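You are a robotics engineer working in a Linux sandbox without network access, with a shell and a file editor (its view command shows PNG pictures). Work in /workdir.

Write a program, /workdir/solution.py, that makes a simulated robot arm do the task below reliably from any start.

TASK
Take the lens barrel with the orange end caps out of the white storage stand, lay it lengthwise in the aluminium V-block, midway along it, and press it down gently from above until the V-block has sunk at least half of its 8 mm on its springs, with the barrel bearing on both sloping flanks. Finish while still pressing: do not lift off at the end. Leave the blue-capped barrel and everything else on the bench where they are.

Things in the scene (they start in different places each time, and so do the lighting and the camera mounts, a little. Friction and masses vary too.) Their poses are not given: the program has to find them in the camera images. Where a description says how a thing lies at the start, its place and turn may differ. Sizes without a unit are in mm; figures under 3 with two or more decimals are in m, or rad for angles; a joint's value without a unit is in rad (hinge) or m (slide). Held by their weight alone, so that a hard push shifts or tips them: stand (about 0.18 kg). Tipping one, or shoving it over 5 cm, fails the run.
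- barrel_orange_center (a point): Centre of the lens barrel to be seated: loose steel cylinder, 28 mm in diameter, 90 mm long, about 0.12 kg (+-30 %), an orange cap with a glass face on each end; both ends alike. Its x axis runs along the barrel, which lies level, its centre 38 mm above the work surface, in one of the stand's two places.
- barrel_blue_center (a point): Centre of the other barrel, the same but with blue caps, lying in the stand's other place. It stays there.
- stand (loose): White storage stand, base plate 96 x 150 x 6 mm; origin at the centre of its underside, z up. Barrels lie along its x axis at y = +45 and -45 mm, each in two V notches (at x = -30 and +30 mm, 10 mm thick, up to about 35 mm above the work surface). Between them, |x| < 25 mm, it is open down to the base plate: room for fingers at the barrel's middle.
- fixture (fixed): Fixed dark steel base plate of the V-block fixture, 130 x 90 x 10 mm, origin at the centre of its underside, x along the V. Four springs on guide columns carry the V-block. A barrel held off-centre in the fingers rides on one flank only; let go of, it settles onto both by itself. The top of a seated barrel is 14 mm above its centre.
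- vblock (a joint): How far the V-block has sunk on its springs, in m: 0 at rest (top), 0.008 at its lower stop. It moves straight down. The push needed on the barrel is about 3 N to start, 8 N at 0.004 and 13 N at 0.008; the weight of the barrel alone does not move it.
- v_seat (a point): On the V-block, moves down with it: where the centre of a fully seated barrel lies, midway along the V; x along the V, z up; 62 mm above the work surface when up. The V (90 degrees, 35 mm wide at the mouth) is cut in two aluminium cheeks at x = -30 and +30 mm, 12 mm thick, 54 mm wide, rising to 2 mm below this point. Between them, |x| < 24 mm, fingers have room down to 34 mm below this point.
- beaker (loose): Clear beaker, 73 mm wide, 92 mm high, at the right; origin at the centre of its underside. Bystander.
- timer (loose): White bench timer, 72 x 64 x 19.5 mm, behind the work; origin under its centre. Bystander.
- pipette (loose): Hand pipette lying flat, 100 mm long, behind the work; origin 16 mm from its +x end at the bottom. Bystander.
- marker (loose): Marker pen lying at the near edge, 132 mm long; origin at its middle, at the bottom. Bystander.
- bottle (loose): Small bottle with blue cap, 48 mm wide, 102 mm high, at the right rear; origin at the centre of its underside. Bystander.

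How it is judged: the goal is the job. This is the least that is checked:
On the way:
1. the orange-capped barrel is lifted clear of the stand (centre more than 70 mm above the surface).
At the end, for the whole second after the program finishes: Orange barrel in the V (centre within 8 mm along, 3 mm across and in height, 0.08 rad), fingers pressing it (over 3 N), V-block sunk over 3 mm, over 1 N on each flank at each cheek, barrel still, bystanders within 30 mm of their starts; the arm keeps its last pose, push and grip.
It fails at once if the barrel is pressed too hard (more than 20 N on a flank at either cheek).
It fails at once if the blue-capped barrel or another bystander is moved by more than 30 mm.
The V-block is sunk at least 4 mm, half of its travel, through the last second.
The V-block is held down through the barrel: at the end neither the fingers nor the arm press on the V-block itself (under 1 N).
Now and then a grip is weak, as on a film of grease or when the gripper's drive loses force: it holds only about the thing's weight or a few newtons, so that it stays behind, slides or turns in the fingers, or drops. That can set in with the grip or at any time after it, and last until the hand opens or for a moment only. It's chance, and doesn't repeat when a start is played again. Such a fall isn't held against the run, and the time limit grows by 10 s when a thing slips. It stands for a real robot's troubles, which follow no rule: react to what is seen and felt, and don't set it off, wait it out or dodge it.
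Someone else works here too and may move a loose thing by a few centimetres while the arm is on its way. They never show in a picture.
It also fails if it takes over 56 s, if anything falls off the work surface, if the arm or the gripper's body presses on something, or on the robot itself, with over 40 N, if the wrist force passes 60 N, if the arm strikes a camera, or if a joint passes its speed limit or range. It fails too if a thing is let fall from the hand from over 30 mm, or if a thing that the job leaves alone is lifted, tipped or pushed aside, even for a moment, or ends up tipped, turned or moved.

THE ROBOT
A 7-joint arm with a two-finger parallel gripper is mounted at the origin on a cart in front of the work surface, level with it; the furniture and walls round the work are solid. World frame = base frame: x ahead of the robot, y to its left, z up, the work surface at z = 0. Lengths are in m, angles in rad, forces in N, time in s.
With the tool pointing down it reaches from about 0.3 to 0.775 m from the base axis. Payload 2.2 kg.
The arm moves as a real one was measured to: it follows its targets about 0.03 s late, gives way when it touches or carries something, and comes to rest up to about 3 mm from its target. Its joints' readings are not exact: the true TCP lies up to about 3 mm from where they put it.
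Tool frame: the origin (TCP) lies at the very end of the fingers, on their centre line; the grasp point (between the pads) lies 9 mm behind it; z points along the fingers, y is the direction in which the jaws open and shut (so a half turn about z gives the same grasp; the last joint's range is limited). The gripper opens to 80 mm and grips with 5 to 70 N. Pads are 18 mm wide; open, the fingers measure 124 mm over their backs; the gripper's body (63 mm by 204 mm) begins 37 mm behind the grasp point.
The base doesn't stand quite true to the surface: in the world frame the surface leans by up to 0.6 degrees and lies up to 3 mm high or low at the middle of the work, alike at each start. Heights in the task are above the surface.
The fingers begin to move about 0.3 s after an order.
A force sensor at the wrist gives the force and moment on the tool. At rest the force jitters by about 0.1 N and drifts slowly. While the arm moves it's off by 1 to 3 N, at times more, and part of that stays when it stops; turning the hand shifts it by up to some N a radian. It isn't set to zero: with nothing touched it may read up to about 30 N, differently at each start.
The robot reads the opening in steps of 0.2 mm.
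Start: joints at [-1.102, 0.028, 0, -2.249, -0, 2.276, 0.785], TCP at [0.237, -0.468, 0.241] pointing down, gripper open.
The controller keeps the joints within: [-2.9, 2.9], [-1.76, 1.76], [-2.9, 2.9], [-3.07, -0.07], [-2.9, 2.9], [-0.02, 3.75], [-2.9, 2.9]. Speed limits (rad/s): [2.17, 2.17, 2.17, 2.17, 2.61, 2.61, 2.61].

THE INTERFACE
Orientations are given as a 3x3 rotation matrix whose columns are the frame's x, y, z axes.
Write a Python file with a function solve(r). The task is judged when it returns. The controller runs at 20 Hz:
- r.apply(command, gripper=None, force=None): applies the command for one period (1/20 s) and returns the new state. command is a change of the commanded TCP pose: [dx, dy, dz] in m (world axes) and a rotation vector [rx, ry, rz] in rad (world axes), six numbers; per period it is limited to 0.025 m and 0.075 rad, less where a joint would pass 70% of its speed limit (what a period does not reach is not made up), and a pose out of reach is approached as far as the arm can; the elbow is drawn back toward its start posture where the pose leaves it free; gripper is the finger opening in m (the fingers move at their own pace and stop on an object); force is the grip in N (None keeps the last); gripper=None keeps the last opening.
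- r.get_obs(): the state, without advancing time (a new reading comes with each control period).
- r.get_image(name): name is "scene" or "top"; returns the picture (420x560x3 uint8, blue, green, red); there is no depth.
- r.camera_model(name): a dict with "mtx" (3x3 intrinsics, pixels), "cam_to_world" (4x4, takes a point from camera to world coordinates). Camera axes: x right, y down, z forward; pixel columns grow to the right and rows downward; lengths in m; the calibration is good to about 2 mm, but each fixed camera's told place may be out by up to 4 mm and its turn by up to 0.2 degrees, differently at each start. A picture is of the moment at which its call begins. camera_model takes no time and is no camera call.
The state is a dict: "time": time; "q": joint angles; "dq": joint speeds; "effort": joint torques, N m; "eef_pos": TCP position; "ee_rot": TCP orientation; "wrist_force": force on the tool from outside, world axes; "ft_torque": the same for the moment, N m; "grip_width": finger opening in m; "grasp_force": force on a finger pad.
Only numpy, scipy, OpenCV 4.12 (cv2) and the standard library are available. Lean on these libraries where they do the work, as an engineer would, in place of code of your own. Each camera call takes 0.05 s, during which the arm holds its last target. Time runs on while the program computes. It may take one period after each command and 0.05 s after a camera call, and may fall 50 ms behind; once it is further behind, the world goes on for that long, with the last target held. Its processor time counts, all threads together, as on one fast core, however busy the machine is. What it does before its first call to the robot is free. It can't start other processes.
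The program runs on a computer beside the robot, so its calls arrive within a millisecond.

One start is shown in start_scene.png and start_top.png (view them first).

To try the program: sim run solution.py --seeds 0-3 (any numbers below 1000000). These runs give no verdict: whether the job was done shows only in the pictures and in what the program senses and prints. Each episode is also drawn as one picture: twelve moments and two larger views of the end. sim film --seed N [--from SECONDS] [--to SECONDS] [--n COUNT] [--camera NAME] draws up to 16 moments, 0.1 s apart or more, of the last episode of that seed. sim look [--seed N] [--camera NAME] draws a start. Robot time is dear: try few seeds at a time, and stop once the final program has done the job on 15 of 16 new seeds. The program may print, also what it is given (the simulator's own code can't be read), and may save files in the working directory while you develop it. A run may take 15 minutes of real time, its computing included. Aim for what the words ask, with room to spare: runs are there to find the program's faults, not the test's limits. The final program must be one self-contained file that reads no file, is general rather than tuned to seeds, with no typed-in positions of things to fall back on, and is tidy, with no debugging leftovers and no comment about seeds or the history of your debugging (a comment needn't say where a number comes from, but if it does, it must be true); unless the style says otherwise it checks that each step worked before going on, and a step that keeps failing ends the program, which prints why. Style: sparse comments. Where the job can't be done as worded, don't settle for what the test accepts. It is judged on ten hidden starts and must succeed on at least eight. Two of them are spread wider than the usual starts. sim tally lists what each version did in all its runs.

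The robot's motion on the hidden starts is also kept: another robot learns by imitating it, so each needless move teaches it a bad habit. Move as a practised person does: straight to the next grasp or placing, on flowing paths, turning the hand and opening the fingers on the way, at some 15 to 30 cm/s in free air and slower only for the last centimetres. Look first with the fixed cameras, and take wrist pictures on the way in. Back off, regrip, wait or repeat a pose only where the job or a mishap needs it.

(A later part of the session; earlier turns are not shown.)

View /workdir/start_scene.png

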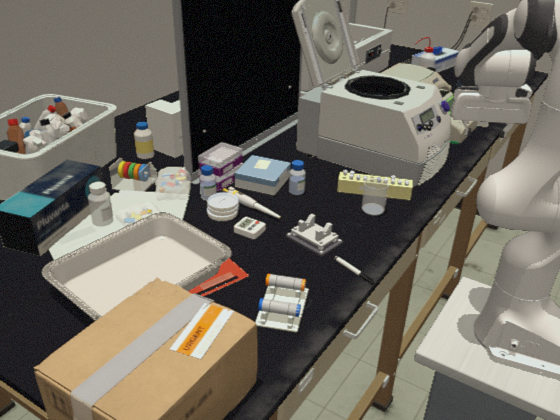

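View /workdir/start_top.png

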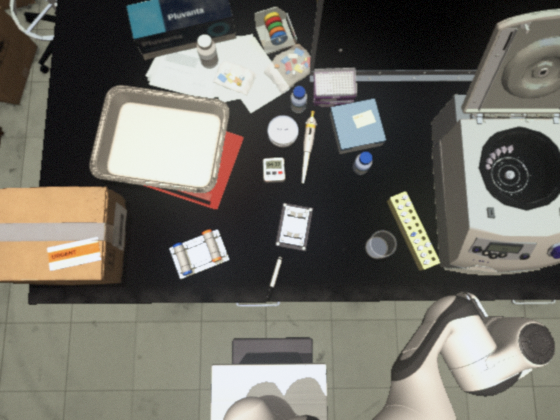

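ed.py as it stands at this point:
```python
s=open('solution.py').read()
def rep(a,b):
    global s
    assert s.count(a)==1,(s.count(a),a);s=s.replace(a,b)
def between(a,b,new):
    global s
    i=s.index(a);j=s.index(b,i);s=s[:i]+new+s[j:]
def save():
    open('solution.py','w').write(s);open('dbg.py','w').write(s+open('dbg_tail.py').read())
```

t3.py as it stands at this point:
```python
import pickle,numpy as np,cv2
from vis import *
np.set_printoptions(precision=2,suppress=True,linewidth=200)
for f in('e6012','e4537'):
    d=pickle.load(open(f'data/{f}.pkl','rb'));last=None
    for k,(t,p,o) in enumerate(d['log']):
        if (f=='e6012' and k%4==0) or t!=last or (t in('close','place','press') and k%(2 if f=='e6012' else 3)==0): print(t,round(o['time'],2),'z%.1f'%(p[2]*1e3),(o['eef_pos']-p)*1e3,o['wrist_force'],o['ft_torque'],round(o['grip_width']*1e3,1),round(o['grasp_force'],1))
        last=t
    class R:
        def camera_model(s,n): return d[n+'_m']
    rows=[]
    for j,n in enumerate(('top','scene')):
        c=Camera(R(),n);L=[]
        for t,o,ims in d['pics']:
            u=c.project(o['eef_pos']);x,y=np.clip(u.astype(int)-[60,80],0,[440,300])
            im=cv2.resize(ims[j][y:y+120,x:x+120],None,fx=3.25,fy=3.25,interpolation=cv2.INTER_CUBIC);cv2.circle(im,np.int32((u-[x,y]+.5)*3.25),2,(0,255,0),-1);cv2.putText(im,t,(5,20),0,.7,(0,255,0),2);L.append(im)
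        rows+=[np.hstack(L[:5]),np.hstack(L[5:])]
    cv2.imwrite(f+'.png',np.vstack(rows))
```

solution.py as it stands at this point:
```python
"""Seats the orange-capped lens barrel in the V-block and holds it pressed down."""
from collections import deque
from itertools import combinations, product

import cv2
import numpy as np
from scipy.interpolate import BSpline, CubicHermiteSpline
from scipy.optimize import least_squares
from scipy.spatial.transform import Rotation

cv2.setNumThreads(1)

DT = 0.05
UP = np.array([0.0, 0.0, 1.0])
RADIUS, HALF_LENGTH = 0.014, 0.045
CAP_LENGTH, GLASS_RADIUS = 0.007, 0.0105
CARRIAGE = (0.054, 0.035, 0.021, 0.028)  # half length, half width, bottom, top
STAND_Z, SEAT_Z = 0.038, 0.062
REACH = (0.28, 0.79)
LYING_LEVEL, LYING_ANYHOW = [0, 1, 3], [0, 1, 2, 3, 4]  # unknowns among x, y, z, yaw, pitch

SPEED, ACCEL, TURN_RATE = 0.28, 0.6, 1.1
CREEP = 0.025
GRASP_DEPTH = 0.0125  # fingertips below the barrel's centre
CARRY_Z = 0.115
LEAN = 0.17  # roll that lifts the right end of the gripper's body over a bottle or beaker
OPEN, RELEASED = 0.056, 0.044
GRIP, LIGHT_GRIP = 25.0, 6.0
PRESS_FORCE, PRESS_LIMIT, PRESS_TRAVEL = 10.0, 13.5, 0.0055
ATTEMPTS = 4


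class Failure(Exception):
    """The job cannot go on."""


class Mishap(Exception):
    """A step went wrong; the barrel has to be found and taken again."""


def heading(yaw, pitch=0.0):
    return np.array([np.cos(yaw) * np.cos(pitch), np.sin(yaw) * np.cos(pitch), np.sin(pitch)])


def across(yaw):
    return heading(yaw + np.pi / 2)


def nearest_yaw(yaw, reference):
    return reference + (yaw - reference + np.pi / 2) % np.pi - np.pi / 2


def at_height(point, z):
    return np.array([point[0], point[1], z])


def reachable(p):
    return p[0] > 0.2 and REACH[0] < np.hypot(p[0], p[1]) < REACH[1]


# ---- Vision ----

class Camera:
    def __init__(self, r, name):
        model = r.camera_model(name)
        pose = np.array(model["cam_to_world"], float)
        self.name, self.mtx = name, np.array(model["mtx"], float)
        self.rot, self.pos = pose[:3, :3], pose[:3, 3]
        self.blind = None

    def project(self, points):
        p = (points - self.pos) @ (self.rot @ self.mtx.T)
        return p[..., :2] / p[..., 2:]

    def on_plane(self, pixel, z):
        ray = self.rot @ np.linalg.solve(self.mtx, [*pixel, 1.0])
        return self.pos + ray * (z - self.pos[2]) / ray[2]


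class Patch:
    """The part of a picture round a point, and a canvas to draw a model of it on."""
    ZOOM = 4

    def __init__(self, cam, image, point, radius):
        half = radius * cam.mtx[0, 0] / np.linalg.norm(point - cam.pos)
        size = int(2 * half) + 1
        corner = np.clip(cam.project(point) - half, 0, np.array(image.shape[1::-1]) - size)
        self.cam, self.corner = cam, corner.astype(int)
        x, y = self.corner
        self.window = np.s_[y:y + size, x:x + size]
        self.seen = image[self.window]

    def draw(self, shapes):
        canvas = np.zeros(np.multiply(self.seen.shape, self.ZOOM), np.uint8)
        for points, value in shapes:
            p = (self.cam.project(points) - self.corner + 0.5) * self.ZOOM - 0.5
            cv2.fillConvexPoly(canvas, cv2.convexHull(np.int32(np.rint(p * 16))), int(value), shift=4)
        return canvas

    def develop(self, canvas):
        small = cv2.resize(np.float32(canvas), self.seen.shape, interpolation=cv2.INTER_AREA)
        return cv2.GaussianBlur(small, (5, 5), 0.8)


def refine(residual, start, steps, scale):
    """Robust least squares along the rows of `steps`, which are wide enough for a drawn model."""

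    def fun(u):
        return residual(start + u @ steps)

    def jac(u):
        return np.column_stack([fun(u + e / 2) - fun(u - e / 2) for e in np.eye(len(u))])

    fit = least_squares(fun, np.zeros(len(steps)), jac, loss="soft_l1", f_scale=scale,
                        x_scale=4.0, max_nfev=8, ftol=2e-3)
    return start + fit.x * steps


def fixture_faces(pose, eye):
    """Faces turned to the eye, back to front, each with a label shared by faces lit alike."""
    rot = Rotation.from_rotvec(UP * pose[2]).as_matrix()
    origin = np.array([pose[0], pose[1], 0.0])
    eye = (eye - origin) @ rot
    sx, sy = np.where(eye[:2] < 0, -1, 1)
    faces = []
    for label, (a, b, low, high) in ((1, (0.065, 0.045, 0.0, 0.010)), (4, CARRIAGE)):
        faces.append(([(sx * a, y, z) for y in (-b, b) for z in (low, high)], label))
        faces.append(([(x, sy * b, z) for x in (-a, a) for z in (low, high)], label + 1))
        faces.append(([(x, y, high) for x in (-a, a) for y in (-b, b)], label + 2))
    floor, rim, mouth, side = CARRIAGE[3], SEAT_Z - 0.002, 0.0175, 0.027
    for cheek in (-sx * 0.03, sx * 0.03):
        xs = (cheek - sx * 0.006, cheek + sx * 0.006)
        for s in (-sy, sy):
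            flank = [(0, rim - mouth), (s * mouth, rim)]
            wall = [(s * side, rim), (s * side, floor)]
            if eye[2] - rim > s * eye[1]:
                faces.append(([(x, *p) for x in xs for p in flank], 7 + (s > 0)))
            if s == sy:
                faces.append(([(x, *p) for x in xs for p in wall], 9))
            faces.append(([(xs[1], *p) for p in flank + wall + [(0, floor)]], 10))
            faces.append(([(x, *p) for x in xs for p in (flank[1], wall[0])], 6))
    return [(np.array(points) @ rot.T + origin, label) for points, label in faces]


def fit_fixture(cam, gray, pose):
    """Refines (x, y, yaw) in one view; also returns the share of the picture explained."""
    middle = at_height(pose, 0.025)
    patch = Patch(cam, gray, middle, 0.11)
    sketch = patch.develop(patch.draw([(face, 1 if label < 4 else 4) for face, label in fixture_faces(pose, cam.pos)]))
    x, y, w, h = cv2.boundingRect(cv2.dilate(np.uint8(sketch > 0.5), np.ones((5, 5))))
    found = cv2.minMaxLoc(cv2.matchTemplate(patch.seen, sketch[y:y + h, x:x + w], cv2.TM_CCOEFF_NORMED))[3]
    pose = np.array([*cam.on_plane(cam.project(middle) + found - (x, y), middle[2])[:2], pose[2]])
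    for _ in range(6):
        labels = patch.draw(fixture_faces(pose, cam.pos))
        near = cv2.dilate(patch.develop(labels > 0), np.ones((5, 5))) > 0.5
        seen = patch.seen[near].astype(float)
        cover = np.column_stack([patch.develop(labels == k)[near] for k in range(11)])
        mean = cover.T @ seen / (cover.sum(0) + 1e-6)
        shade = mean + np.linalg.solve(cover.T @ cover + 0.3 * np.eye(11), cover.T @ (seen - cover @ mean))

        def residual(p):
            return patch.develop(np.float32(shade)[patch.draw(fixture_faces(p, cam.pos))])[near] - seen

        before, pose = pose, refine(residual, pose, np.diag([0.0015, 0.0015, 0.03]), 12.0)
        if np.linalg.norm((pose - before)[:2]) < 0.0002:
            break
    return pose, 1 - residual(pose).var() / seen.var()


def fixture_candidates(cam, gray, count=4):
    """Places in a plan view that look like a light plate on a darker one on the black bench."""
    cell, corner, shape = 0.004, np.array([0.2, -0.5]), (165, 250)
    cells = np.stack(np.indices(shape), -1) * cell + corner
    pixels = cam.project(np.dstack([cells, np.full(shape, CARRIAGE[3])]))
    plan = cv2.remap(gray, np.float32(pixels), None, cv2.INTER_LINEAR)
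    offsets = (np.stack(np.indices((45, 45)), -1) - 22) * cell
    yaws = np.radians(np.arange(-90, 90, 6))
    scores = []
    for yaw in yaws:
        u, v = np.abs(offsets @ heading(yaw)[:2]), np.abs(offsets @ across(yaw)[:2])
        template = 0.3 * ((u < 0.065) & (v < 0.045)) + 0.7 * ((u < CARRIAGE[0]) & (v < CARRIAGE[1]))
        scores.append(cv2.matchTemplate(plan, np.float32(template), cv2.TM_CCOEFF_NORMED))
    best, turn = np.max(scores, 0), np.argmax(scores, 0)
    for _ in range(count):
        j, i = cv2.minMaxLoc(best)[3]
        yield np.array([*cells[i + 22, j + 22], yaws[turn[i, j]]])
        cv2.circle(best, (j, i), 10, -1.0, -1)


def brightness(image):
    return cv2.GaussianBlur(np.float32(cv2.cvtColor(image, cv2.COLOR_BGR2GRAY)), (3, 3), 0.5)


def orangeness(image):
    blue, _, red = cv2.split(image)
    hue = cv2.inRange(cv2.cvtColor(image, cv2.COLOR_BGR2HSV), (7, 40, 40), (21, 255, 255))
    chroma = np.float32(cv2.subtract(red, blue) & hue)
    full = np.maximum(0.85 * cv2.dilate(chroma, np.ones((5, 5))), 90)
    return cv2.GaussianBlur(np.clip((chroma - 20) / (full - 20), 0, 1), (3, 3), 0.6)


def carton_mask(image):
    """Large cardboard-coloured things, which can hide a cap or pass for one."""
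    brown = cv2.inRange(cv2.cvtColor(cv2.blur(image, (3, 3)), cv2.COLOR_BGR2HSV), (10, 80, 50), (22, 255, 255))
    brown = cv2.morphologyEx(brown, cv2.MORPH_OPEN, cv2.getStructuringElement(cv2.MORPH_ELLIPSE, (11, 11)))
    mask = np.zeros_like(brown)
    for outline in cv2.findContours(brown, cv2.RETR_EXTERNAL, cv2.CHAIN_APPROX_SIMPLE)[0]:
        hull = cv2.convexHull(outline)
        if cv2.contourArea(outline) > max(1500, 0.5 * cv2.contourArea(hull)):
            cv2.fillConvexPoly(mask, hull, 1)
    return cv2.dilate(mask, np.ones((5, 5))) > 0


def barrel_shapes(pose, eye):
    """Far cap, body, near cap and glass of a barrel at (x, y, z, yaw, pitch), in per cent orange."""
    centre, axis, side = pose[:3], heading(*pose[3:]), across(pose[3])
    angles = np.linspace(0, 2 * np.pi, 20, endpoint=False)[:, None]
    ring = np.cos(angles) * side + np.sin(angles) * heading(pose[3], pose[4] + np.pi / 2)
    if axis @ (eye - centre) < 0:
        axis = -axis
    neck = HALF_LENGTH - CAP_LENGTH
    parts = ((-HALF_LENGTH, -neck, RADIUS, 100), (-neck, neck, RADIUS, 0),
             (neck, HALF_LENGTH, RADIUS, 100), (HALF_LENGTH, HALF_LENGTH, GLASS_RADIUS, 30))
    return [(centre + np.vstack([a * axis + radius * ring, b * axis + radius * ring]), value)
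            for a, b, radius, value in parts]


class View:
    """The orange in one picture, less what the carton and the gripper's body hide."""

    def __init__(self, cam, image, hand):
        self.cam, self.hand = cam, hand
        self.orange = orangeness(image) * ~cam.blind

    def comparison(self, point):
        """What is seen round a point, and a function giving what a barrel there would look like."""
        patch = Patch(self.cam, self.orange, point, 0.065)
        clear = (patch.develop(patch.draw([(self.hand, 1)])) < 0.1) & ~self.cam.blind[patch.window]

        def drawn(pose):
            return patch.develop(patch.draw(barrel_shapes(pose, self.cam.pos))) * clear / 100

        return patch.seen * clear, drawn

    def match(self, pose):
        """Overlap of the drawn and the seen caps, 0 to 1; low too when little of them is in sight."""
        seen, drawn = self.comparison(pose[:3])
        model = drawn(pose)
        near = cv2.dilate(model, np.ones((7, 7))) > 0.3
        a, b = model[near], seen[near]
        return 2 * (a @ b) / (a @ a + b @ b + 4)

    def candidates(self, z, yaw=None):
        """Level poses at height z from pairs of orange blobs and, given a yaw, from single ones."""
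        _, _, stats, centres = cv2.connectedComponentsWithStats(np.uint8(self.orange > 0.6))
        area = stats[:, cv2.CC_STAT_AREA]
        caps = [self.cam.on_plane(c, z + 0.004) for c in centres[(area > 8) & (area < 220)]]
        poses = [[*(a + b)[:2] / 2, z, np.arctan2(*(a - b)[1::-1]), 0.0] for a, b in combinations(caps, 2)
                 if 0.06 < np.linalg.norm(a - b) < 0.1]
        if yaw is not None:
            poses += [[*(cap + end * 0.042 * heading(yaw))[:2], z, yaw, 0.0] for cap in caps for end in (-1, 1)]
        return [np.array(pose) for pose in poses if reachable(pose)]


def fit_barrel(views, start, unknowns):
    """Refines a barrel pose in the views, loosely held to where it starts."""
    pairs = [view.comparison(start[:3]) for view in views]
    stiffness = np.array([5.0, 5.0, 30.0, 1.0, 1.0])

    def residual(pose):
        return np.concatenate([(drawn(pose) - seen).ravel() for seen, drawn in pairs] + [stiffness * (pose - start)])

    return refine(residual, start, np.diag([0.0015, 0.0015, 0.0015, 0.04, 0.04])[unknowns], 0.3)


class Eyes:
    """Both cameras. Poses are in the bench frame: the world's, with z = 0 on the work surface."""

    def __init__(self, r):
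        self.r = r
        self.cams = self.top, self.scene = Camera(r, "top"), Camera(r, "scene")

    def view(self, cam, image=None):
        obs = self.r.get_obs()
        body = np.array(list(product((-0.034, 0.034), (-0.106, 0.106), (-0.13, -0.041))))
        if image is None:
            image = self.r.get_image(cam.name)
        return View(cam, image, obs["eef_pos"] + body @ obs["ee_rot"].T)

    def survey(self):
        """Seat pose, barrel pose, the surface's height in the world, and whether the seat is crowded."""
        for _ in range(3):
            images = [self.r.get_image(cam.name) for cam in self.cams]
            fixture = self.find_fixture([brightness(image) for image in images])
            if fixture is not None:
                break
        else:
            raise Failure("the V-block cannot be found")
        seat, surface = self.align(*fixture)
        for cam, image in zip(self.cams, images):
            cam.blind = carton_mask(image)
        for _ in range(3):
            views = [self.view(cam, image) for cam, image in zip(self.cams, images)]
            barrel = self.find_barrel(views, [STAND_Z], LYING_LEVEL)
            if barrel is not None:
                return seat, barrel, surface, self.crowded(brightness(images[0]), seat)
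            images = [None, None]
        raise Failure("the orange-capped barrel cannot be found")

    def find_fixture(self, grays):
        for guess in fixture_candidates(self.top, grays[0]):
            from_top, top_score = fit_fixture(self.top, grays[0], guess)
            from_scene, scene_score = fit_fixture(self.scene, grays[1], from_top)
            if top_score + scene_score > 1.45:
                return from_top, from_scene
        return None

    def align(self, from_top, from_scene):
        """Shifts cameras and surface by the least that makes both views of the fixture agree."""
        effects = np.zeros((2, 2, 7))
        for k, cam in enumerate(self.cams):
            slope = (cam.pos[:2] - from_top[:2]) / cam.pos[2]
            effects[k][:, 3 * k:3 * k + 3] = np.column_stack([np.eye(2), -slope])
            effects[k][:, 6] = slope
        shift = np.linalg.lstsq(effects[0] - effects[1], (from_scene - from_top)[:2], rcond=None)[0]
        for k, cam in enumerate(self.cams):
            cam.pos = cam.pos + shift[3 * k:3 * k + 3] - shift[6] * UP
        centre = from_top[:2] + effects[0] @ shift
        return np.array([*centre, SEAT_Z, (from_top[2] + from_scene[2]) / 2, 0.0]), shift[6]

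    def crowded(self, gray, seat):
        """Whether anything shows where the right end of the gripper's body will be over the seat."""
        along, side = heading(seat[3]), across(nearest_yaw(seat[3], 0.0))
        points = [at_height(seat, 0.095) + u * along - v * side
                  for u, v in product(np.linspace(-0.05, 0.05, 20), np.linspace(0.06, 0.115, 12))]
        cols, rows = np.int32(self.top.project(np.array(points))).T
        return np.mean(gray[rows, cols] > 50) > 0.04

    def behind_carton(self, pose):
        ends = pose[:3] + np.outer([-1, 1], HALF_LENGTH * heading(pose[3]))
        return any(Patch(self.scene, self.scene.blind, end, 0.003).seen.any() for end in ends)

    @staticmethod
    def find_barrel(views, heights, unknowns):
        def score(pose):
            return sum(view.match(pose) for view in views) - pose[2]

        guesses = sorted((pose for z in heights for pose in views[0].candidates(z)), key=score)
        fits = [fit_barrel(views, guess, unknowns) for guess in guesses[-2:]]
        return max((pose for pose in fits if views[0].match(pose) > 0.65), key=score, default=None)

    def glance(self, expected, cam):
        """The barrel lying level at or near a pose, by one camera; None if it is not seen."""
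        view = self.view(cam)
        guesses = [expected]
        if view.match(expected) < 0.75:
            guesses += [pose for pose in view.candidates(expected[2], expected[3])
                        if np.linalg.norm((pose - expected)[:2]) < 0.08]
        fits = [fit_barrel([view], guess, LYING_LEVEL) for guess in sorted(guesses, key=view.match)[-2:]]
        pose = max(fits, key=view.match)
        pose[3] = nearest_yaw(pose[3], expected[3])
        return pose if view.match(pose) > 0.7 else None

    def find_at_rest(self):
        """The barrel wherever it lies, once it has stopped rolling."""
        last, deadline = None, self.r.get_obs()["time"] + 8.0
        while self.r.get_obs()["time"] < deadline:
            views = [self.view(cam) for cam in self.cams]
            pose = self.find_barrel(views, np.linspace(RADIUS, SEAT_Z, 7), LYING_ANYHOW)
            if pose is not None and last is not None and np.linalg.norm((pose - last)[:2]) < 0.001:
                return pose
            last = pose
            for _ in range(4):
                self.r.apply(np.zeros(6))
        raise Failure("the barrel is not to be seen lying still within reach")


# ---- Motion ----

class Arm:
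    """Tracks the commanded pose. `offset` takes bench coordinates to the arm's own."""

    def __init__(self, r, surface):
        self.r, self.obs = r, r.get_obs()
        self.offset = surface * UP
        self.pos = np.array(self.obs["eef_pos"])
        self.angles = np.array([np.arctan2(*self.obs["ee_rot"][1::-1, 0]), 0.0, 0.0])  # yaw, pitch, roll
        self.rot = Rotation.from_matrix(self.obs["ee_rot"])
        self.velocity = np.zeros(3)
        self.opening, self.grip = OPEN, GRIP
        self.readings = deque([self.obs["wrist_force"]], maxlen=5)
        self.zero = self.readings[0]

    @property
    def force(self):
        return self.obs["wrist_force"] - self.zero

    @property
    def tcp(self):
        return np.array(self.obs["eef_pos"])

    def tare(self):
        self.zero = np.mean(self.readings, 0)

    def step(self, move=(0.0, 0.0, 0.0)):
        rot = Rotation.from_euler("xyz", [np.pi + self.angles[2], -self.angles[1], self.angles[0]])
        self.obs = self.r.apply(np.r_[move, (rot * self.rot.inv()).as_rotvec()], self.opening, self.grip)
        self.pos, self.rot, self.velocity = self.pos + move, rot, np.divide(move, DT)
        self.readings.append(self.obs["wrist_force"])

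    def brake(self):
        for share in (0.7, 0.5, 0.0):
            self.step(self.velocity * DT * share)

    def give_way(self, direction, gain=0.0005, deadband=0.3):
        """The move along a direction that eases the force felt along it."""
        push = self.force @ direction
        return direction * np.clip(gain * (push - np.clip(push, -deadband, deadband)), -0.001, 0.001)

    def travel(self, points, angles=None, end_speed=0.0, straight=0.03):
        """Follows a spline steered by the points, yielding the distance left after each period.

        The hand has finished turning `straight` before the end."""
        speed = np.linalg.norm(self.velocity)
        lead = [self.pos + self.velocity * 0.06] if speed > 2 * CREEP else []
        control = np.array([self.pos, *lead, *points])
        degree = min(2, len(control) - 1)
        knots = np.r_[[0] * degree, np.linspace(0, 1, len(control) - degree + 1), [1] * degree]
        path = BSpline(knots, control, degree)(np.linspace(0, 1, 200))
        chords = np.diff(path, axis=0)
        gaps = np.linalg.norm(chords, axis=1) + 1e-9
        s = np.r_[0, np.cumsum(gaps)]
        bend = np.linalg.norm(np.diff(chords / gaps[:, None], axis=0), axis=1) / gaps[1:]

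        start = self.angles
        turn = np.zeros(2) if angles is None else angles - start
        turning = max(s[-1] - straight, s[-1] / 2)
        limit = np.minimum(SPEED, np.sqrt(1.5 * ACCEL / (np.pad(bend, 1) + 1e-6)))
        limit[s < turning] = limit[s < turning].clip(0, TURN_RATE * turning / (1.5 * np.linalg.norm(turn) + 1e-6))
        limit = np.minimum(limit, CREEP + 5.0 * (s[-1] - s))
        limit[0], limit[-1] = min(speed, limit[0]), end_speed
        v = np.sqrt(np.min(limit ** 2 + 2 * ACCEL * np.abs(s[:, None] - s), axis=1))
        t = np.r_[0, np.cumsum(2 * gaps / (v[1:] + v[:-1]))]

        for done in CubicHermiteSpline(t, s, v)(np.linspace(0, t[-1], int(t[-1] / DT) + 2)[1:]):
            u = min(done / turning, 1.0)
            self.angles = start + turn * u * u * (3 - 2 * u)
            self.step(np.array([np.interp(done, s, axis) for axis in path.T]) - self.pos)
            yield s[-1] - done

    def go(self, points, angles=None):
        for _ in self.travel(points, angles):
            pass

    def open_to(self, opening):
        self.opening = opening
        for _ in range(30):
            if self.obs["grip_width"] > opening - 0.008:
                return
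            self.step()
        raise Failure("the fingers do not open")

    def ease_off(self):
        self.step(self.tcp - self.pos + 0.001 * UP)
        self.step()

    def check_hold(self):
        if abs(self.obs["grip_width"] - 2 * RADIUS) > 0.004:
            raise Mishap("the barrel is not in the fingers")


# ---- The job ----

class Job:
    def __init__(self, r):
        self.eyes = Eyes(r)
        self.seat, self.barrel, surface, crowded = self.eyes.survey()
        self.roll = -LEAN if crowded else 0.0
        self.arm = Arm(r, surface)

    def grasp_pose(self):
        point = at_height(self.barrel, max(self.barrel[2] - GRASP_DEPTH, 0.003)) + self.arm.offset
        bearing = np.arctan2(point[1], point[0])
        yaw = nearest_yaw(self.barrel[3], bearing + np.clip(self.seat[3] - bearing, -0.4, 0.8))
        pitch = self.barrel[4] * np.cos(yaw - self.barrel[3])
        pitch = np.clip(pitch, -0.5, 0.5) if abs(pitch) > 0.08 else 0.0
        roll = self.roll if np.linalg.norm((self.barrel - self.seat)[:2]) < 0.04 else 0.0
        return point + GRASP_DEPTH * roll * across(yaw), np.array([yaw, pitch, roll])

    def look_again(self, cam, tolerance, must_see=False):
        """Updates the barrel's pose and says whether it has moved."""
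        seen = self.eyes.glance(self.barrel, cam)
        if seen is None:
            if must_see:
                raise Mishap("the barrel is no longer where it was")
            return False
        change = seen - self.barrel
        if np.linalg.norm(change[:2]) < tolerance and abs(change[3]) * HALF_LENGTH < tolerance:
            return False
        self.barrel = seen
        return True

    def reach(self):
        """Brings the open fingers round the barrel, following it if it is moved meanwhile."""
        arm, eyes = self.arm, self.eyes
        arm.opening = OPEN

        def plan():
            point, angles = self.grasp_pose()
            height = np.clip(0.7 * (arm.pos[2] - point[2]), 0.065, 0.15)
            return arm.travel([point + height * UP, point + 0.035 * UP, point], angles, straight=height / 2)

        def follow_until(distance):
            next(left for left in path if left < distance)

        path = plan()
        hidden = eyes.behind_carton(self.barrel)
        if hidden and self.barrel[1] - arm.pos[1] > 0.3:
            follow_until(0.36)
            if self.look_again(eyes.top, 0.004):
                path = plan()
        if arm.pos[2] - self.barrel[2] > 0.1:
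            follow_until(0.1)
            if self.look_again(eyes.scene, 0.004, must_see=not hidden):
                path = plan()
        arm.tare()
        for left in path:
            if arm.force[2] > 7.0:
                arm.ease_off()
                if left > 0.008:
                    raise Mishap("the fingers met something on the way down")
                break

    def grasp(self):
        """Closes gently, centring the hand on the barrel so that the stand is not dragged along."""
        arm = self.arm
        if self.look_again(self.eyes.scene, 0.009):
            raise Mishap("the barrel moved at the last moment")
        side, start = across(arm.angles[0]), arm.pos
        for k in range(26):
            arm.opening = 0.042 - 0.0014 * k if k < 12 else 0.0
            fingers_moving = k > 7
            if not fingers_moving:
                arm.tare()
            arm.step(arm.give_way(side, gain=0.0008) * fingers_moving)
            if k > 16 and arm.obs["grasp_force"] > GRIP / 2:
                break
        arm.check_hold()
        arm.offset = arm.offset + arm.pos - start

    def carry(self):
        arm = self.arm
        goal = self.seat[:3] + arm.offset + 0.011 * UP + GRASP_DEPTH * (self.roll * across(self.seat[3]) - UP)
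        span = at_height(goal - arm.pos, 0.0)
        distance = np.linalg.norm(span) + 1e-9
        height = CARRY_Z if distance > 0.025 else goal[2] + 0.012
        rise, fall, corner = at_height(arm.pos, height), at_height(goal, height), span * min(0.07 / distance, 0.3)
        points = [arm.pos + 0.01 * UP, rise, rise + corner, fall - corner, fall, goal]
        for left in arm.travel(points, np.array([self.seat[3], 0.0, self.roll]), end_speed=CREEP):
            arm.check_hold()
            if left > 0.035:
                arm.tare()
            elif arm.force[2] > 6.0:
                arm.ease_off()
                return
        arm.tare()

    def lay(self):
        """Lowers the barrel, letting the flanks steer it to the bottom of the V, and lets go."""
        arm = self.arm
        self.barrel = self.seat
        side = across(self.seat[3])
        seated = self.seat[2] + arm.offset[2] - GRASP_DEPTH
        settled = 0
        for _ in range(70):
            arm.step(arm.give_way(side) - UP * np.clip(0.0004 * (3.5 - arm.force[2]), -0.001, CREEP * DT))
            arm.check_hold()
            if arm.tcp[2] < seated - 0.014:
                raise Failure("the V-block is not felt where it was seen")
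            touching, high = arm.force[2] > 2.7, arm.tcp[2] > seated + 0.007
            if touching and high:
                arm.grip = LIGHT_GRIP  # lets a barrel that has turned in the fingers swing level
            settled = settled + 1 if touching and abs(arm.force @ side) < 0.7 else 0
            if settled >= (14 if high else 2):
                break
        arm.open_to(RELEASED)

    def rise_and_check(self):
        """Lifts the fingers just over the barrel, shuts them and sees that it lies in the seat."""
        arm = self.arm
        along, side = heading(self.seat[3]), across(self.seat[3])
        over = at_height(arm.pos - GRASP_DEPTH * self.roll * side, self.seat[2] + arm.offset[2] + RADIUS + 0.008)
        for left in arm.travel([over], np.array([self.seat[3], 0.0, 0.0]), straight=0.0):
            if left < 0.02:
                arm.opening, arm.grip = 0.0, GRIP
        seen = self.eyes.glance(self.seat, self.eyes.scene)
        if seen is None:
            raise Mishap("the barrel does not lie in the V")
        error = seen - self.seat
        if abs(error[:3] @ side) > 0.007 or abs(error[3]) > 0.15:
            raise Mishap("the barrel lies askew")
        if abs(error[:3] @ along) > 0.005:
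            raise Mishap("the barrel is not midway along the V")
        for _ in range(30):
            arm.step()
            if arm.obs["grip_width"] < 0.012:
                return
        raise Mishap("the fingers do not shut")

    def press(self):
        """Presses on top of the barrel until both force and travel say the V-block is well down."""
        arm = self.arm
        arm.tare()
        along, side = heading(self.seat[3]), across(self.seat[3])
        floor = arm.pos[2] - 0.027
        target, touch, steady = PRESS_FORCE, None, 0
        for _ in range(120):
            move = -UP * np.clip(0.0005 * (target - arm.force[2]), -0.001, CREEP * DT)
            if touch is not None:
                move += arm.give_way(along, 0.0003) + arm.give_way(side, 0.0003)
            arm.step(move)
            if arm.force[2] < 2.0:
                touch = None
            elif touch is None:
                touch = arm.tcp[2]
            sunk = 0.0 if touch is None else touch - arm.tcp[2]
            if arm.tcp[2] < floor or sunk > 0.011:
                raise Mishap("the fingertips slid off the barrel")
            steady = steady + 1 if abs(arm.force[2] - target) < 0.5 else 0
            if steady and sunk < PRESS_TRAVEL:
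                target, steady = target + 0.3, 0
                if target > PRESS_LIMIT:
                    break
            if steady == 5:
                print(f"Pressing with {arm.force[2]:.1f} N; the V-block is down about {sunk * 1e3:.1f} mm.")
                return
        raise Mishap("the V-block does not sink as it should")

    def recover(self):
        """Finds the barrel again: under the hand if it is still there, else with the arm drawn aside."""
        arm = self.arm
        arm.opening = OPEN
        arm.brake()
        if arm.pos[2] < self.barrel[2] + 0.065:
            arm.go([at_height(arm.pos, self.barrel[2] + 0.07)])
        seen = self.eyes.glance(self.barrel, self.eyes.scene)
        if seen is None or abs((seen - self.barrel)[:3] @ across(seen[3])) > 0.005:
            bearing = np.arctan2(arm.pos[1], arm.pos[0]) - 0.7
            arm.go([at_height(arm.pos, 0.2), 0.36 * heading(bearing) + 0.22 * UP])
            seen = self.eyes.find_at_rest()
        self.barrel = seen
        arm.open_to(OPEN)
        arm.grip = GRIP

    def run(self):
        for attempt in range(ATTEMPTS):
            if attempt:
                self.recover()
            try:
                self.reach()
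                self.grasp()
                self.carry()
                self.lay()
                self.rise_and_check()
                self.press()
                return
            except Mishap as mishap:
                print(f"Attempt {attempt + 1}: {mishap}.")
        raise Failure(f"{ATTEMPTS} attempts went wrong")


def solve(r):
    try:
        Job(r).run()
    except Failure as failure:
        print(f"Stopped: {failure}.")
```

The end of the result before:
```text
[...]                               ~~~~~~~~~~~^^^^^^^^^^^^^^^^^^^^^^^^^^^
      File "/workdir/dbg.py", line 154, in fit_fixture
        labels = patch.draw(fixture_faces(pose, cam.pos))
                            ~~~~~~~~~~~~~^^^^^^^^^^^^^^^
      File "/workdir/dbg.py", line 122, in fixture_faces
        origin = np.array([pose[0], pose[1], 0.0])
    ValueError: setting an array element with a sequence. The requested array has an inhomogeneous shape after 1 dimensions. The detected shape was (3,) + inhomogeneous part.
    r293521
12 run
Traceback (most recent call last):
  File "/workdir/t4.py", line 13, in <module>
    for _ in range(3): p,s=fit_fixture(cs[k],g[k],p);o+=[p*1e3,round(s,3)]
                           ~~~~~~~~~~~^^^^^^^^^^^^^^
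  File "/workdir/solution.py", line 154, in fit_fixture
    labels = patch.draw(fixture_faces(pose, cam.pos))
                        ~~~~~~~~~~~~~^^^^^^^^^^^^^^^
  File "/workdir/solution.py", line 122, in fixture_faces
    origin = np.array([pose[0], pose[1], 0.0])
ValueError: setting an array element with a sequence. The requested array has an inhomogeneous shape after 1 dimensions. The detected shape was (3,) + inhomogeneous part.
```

```bash
cd /workdir; grep -n "fit.x" solution.py; sed -i 's/fit.x \* steps/fit.x @ steps/' solution.py; cat solution.py dbg_tail.py > dbg.py
cat > t5.py <<'E'
import pickle,numpy as np,cv2,time
from solution import *
np.set_printoptions(precision=1,suppress=True,linewidth=200)
fs='r311891 r314168 r298436 r313963 r315972 r289486 r298155 r316027 r288498 r285860 r301917 r291776 r295106 r313480 r289808 r292191 r288400 r311604 r283473 r293521'.split();T=[]
for i,f in enumerate(fs):
    d=pickle.load(open(f'data/{f}.pkl','rb'))
    class R:
        def camera_model(s,n): return d[n+'_m']
        def get_obs(s): return d['pics'][0][2]
        def get_image(s,n): return d['pics'][n=='scene'][3]
    r=R();e=Eyes(r);g=[brightness(r.get_image(c.name)) for c in e.cams]
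    a,sa=fit_fixture(e.top,g[0],next(fixture_candidates(e.top,g[0])));b,sb=fit_fixture(e.scene,g[1],a)
    t=time.process_time();seat,B,z,cr=e.survey();t=time.process_time()-t
    gl=[e.glance(B,c) for c in e.cams]
    print(i,'%.2f %.2f'%(sa,sb),(b-a)*1e3,seat[[0,1,3]]*1e3,B[[0,1,3]]*1e3,cr,e.behind_carton(B),[None if p is None else ((p-B)[[0,1,3]]*1e3,round(float(e.view(c).match(p)),2)) for p,c in zip(gl,e.cams)],'%.2fs'%t)
    ims=[r.get_image(c.name).copy() for c in e.cams]
    for im,c in zip(ims,e.cams): im[c.blind,1]=255
    P=np.array([at_height(seat,.095)+u*.0315*heading(seat[3])+v*.102*across(seat[3]) for u,v in((1,1),(1,-1),(-1,-1),(-1,1))])
    cv2.polylines(ims[0],[np.int32(e.top.project(P))],True,(0,0,255) if cr else (0,255,0))
    T.append(np.hstack([ims[0][130:320,100:430],ims[1][190:380,190:350]]))
cv2.imwrite('t.png',np.vstack([np.hstack(T[k:k+4]) for k in range(0,20,4)]))
E
OMP_NUM_THREADS=1 python3 t5.py
```

View /workdir/t.png

```text
116:    return start + fit.x * steps
0 0.98 0.95 [-14.4   6.9  -4.4] [ 593.2 -110.3  -90.6] [ 466.6  225.5 -232.8] False False [(array([-0.4, -0.2, -6.2]), 0.92), (array([ 0.4, -0.5, -1.4]), 0.95)] 0.18s
1 0.93 0.88 [ 0.5  5.4 -1.2] [ 644.9 -111.   122. ] [437.8 223.6 -74.2] False False [(array([-0. ,  0.3,  5.6]), 0.92), (array([ 0.1, -0.2, -1.6]), 0.95)] 0.16s
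2 0.95 0.92 [-8.9 14.5 -9.3] [ 604.4 -181.8  454.9] [ 514.6  176.6 -281.2] False False [(array([1.2, 0.8, 4. ]), 0.91), (array([-0.7,  0.6,  1.8]), 0.95)] 0.16s
3 0.98 0.93 [1.6 5.5 0.5] [ 454.3  -38.8 -216. ] [494.4 152.8 510.5] True False [(array([-0.1,  0.4,  7.6]), 0.92), (array([ 0.6, -0.6, -4.2]), 0.93)] 0.17s
4 0.98 0.91 [5.8 1.6 4.8] [ 632.  -205.8  237.8] [439.6 247.  163. ] True False [(array([  1.7,   0.6, -11.1]), 0.92), (array([ -1.9,   1.5, -12.7]), 0.92)] 0.20s
5 0.86 0.83 [ 6.2  2.2 -5.6] [ 659.9 -169.8 -107.1] [ 462.2  275.9 -113.7] True False [(array([ 1.5,  0.2, -1.8]), 0.92), (array([-1.4,  1.6, -2. ]), 0.91)] 0.20s
6 0.97 0.94 [ 2.1  3.8 -8.8] [ 518.9 -190.  -454.2] [411.8 266.9 433.1] False False [(array([-0.3, -0.7, 12. ]), 0.93), (array([ 0.,  0., -0.]), 0.93)] 0.19s
7 0.98 0.94 [-9.7  8.5 -8.6] [535.6 -54.9 491.2] [447.1  91.2 -19.4] False False [(array([-0.5, -0.1,  5.3]), 0.92), (array([ 0.7, -1. , -7.2]), 0.93)] 0.21s
8 0.97 0.94 [ 5.8 -0.3 -7.1] [ 569.5 -160.1 -249.8] [404.5 213.3 308.1] False False [(array([ 0.7, -0.9, -1.4]), 0.93), (array([-1.1,  1.7, -7.1]), 0.94)] 0.15s
9 0.96 0.93 [-10.8   8.6  -3.6] [572.2 -87.7 189.2] [500.1 227.6 140.5] False False [(array([0.1, 0.4, 6.1]), 0.93), (array([0. , 0. , 0.1]), 0.92)] 0.22s
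10 0.98 0.95 [-3.1  4.7 -8.3] [ 503.5 -233.3  125.7] [490.5 116.2 -50. ] False False [(array([ 0.2, -0.1, -0.6]), 0.92), (array([-0.1,  0.4,  3.8]), 0.94)] 0.15s
11 0.90 0.68 [ 1.7  1.9 -4.4] [ 629.9 -159.6  165.6] [ 499.6  307.3 -638.7] True True [(array([  0.3,  -0.7, -13.1]), 0.91), (array([-2.1,  0.9, 44.4]), 0.87)] 0.19s
12 0.98 0.94 [-1.  -2.2  3.3] [ 499.2 -191.4  191. ] [ 464.6   33.7 -407.4] False False [(array([ 0.5,  0.2, -2.4]), 0.92), (array([-0.5,  0.9,  4.9]), 0.92)] 0.19s
13 0.97 0.87 [-5.9  3.6 -3. ] [430.7  -4.   14.7] [ 541.4  142.1 -222. ] True False [(array([ -0.2,   1. , -13.9]), 0.92), (array([ 0.7, -1.3, -5.8]), 0.94)] 0.17s
14 0.97 0.93 [ 1.6  4.3 -7.8] [ 542.   -70.9 -426.7] [434.  147.3 -60.1] False False [(array([ 0.4,  0.6, -0.7]), 0.92), (array([-0. , -0. ,  0.5]), 0.94)] 0.15s
15 0.97 0.93 [-7.9  5.1 -7. ] [ 561.6  -61.6 -113.1] [ 516.6  217.1 -508.4] False False [(array([-0.8,  0.3,  4.2]), 0.92), (array([ 0.9, -1.3, -9.4]), 0.93)] 0.17s
16 0.97 0.93 [-3.4 15.6 -9.1] [ 593.8 -222.   159.3] [419.7 151.8 111.1] False False [(array([-0.7, -0.5,  0.4]), 0.91), (array([ 0.7, -0.5,  3.3]), 0.94)] 0.21s
17 0.96 0.94 [6.  4.9 0.6] [ 472.7 -154.9   67.4] [553.   81.7  34.9] False False [(array([ 0.3,  0.1, -1.1]), 0.93), (array([-0.3, -0.1, -4.4]), 0.94)] 0.17s
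18 0.98 0.92 [-6.9  4.6 -5. ] [ 460.8 -172.7  234.2] [ 459.   268.2 -556.9] True False [(array([0., 0., 0.]), 0.92), (array([0., 0., 0.]), 0.95)] 0.17s
19 0.96 0.93 [-4.6 -1.4  2.3] [ 550.9 -116.2  -64.8] [ 428.   136.1 -326.3] False False [(array([ 0.3, -0.7, -4.8]), 0.91), (array([-0.4,  1. ,  0.6]), 0.93)] 0.18s
```

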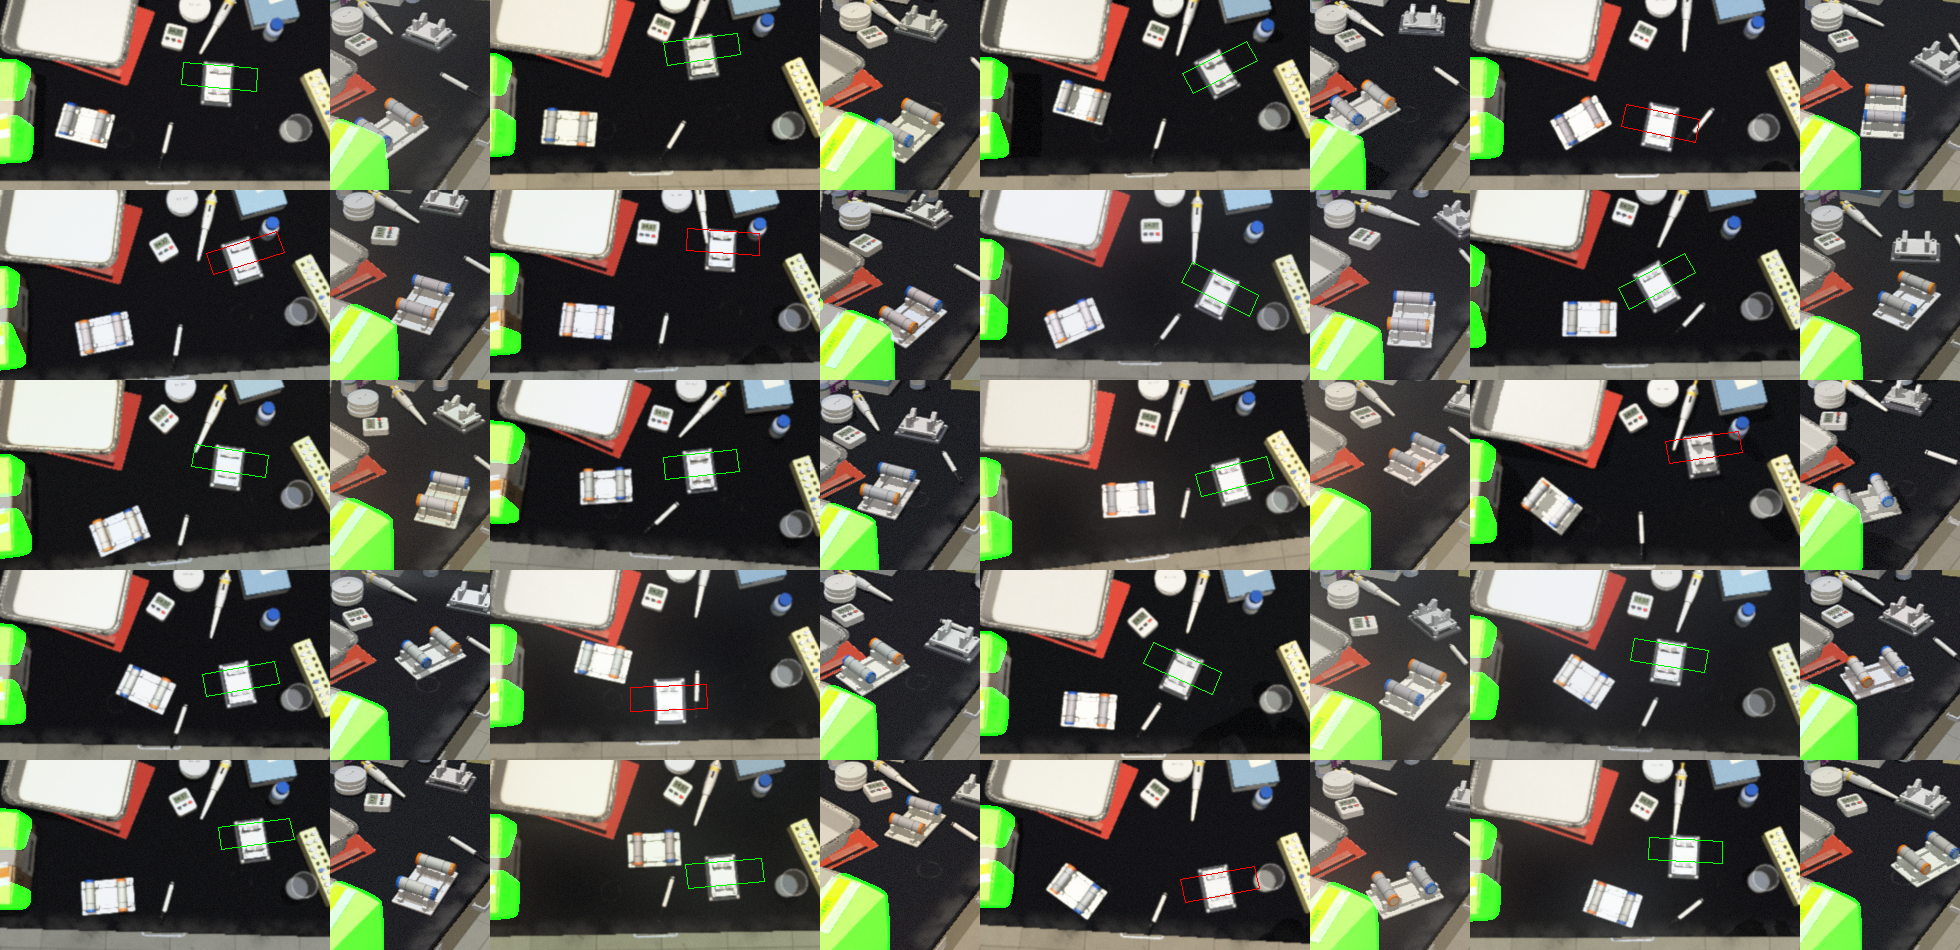

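```bash
cd /workdir; python3 - <<'E'
from ed import *
rep("        return np.mean(gray[rows, cols] > 50) > 0.04","        bulky = cv2.morphologyEx(gray, cv2.MORPH_OPEN, np.ones((9, 9)))\n        return np.mean(bulky[rows, cols] > 48) > 0.02")
rep("Whether anything shows where","Whether anything bulky shows where")
between("    def find_fixture","    def align",'''    def find_fixture(self, grays):
        best, best_score = None, 1.35
        for guess in fixture_candidates(self.top, grays[0]):
            from_top, top_score = fit_fixture(self.top, grays[0], guess)
            from_scene, scene_score = fit_fixture(self.scene, grays[1], from_top)
            if top_score + scene_score > best_score:
                best, best_score = (from_top, from_scene), top_score + scene_score
            if best_score > 1.6:
                break
        return best

''')
save()
E
OMP_NUM_THREADS=1 python3 t5.py > o.txt && grep -n True o.txt | cut -c1-110 && sim run dbg.py --seeds 8-15 | grep -v -e drawn -e printed
```

```text
5:4 0.98 0.91 [5.8 1.6 4.8] [ 632.  -205.8  237.8] [439.6 247.  163. ] True False [(array([  1.7,   0.6, -11.1
6:5 0.86 0.83 [ 6.2  2.2 -5.6] [ 659.9 -169.8 -107.1] [ 462.2  275.9 -113.7] True False [(array([ 1.5,  0.2, -
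11:10 0.98 0.95 [-3.1  4.7 -8.3] [ 503.5 -233.3  125.7] [490.5 116.2 -50. ] True False [(array([ 0.2, -0.1, -0
12:11 0.90 0.68 [ 1.7  1.9 -4.4] [ 629.9 -159.6  165.6] [ 499.6  307.3 -638.7] True True [(array([  0.3,  -0.7
17:16 0.97 0.93 [-3.4 15.6 -9.1] [ 593.8 -222.   159.3] [419.7 151.8 111.1] True False [(array([-0.7, -0.5,  0
19:18 0.98 0.92 [-6.9  4.6 -5. ] [ 460.8 -172.7  234.2] [ 459.   268.2 -556.9] True False [(array([0., 0., 0.]
seed 8: ran (12.07 s, 0.07 s of it while the program computed)
  peaks (forces smoothed over 0.04 s; joint_speed as a share of its limit): {'wrist_N': 9.82, 'joint_speed': 0.36}
    barrel [404.5 213.3  38.  308.1   0. ] seat [ 569.5 -160.1   62.  -249.8    0. ] roll 0.0
      glance reach (array([-0.5,  1.8,  1.2]), 0.94)
      glance grasp (array([-0.6,  5.3, 69.4]), 0.92)
     grasp t4.9 off [0.  0.  0.4] F [ 0.1 -0.   0.3] gf 18.6
      lay t8.5 al/ac [-0.   0.6] z 51.8 F [-0.   0.2  1.3]
      glance rise_and_check (array([-1.3,  0.6, 32.5]), 0.92)
    Pressing with 10.1 N; the V-block is down about 6.1 mm.
      press t10.7 al/ac [-2.8  0.6] z 66.6 F [-0.4 -0.2 10.1]
    r288498
seed 9: ran (11.97 s, 0.12 s of it while the program computed)
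  peaks (forces smoothed over 0.04 s; joint_speed as a share of its limit): {'wrist_N': 9.96, 'joint_speed': 0.3}
    barrel [500.1 227.6  38.  140.5   0. ] seat [572.2 -87.7  62.  189.2   0. ] roll 0.0
      glance reach (array([-0.1,  0.2,  1.8]), 0.93)
      glance grasp (array([ -0.6,   7.2, 144.7]), 0.92)
     grasp t5.1 off [ 0.  -0.3 -2.5] F [-0.3 -0.   0.1] gf 19.1
      lay t8.5 al/ac [-0.   1.1] z 47.6 F [-0.3 -0.3  1.4]
      glance rise_and_check (array([-1.9, -1.5, 11.2]), 0.88)
    Pressing with 9.8 N; the V-block is down about 6.1 mm.
      press t10.6 al/ac [-2.7  1.3] z 66.6 F [-0.4  0.4  9.8]
    r285860
seed 10: ran (11.68 s, 0.08 s of it while the program computed)
  peaks (forces smoothed over 0.04 s; joint_speed as a share of its limit): {'wrist_N': 9.99, 'joint_speed': 0.44}
    barrel [490.5 116.2  38.  -50.    0. ] seat [ 503.5 -233.3   62.   125.7    0. ] roll -0.17
      glance reach (array([-0.3,  0.8,  4.4]), 0.95)
      glance grasp (array([-0.5,  3.7, 63.5]), 0.94)
     grasp t4.6 off [-0.1 -1.2 -1.2] F [-0.6  0.2 -0.5] gf 18.8
      lay t8.1 al/ac [-0.  -1.9] z 48.6 F [-0.4  0.   1.9]
      glance rise_and_check (array([-1.8,  0. , 27.7]), 0.91)
    Pressing with 10.0 N; the V-block is down about 6.6 mm.
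      press t10.3 al/ac [-2.4  1.7] z 65.5 F [-0.3  0.5 10. ]
    r301917
seed 11: ran (13.47 s, 0.62 s of it while the program computed)
  peaks (forces smoothed over 0.04 s; joint_speed as a share of its limit): {'wrist_N': 9.73, 'joint_speed': 0.37}
    barrel [ 499.6  307.3   38.  -638.7    0. ] seat [ 629.9 -159.6   62.   165.6    0. ] roll -0.17
      glance reach (array([  0.6,  -0.3, -10.1]), 0.91)
      glance reach (array([-2.2, -0.6, 45.5]), 0.87)
      glance grasp None
     grasp t5.9 off [ 0.7  0.9 -0.3] F [ 0.8  0.2 -0.2] gf 19.0
      lay t10.0 al/ac [-0.  -2.2] z 50.7 F [-0.   0.2  1.9]
      glance rise_and_check (array([-1.4,  1.5, 16.4]), 0.9)
    Pressing with 10.0 N; the V-block is down about 6.5 mm.
      press t12.1 al/ac [-2.1  1. ] z 67.1 F [-0.4  0.3 10. ]
    r291776
seed 12: ran (11.08 s, 0.13 s of it while the program computed)
  peaks (forces smoothed over 0.04 s; joint_speed as a share of its limit): {'wrist_N': 9.78, 'joint_speed': 0.54}
    barrel [ 464.6   33.7   38.  -407.4    0. ] seat [ 499.2 -191.4   62.   191.     0. ] roll 0.0
      glance reach (array([-0.7,  0.4,  0.5]), 0.93)
      glance grasp (array([-1.3,  3.8, 73.6]), 0.92)
     grasp t4.4 off [-0.2 -0.6  0.4] F [-0.1  0.4 -0.5] gf 18.4
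      lay t7.5 al/ac [-0.   0.3] z 50.4 F [0.6 0.1 2.4]
      glance rise_and_check (array([-0.7, -3.2, 14.3]), 0.87)
    Pressing with 9.8 N; the V-block is down about 6.8 mm.
      press t9.7 al/ac [-2.5  1.6] z 65.5 F [-0.5  0.4  9.8]
    r295106
seed 13: ran (11.28 s, 0.08 s of it while the program computed)
  peaks (forces smoothed over 0.04 s; joint_speed as a share of its limit): {'wrist_N': 9.82, 'joint_speed': 0.34}
    barrel [ 541.4  142.1   38.  -222.     0. ] seat [430.7  -4.   62.   14.7   0. ] roll 0.0
      glance reach (array([ 0.5, -0.6, -0. ]), 0.95)
      glance grasp (array([ 0. ,  1.9, 48.5]), 0.94)
     grasp t4.8 off [ 0.1  0.6 -1.3] F [ 0.1 -0.6  0.3] gf 18.9
      lay t7.8 al/ac [-0.  -0.1] z 46.8 F [-0.2  0.1  2.1]
      glance rise_and_check (array([-1.5,  1.5, 63.4]), 0.92)
    Pressing with 10.1 N; the V-block is down about 6.3 mm.
      press t9.9 al/ac [-3.2 -0.2] z 64.6 F [-0.7  0.1 10.1]
    r313480
seed 14: ran (11.54 s, 0.09 s of it while the program computed)
  peaks (forces smoothed over 0.04 s; joint_speed as a share of its limit): {'wrist_N': 10.15, 'joint_speed': 0.36}
    barrel [434.  147.3  38.  -60.1   0. ] seat [ 542.   -70.9   62.  -426.7    0. ] roll 0.0
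      glance reach (array([-0.4,  0.8,  2.4]), 0.95)
      glance grasp (array([ -0.6,   5.9, 109.7]), 0.94)
     grasp t4.7 off [-0.1 -2.4 -0.8] F [-0.1 -0.2 -0.3] gf 18.4
      lay t7.9 al/ac [-0.  -2.3] z 49.8 F [-0.2 -0.2  1.9]
      glance rise_and_check (array([-1.8,  0.1, 19.7]), 0.91)
    Pressing with 10.2 N; the V-block is down about 6.8 mm.
      press t10.1 al/ac [-3.  -3.1] z 65.4 F [-0.3  0.  10.2]
    r289808
seed 15: ran (11.81 s, 0.11 s of it while the program computed)
  peaks (forces smoothed over 0.04 s; joint_speed as a share of its limit): {'wrist_N': 9.83, 'joint_speed': 0.39}
    barrel [ 516.6  217.1   38.  -508.4    0. ] seat [ 561.6  -61.6   62.  -113.1    0. ] roll 0.0
      glance reach (array([ 1.2, -0.4, -5.7]), 0.94)
      glance grasp (array([  0.8,   4.4, 107.3]), 0.94)
     grasp t5.1 off [-0.2 -0.4 -1.7] F [ 0.1  0.1 -0.4] gf 19.0
      lay t8.3 al/ac [ 0.  -0.8] z 47.6 F [-0.3  0.5  1. ]
      glance rise_and_check (array([ -0.9,   4.3, 111. ]), 0.91)
    Pressing with 9.9 N; the V-block is down about 6.2 mm.
      press t10.4 al/ac [-3.3 -0.8] z 66.3 F [-0.3 -0.   9.9]
    r292191
8 run
```

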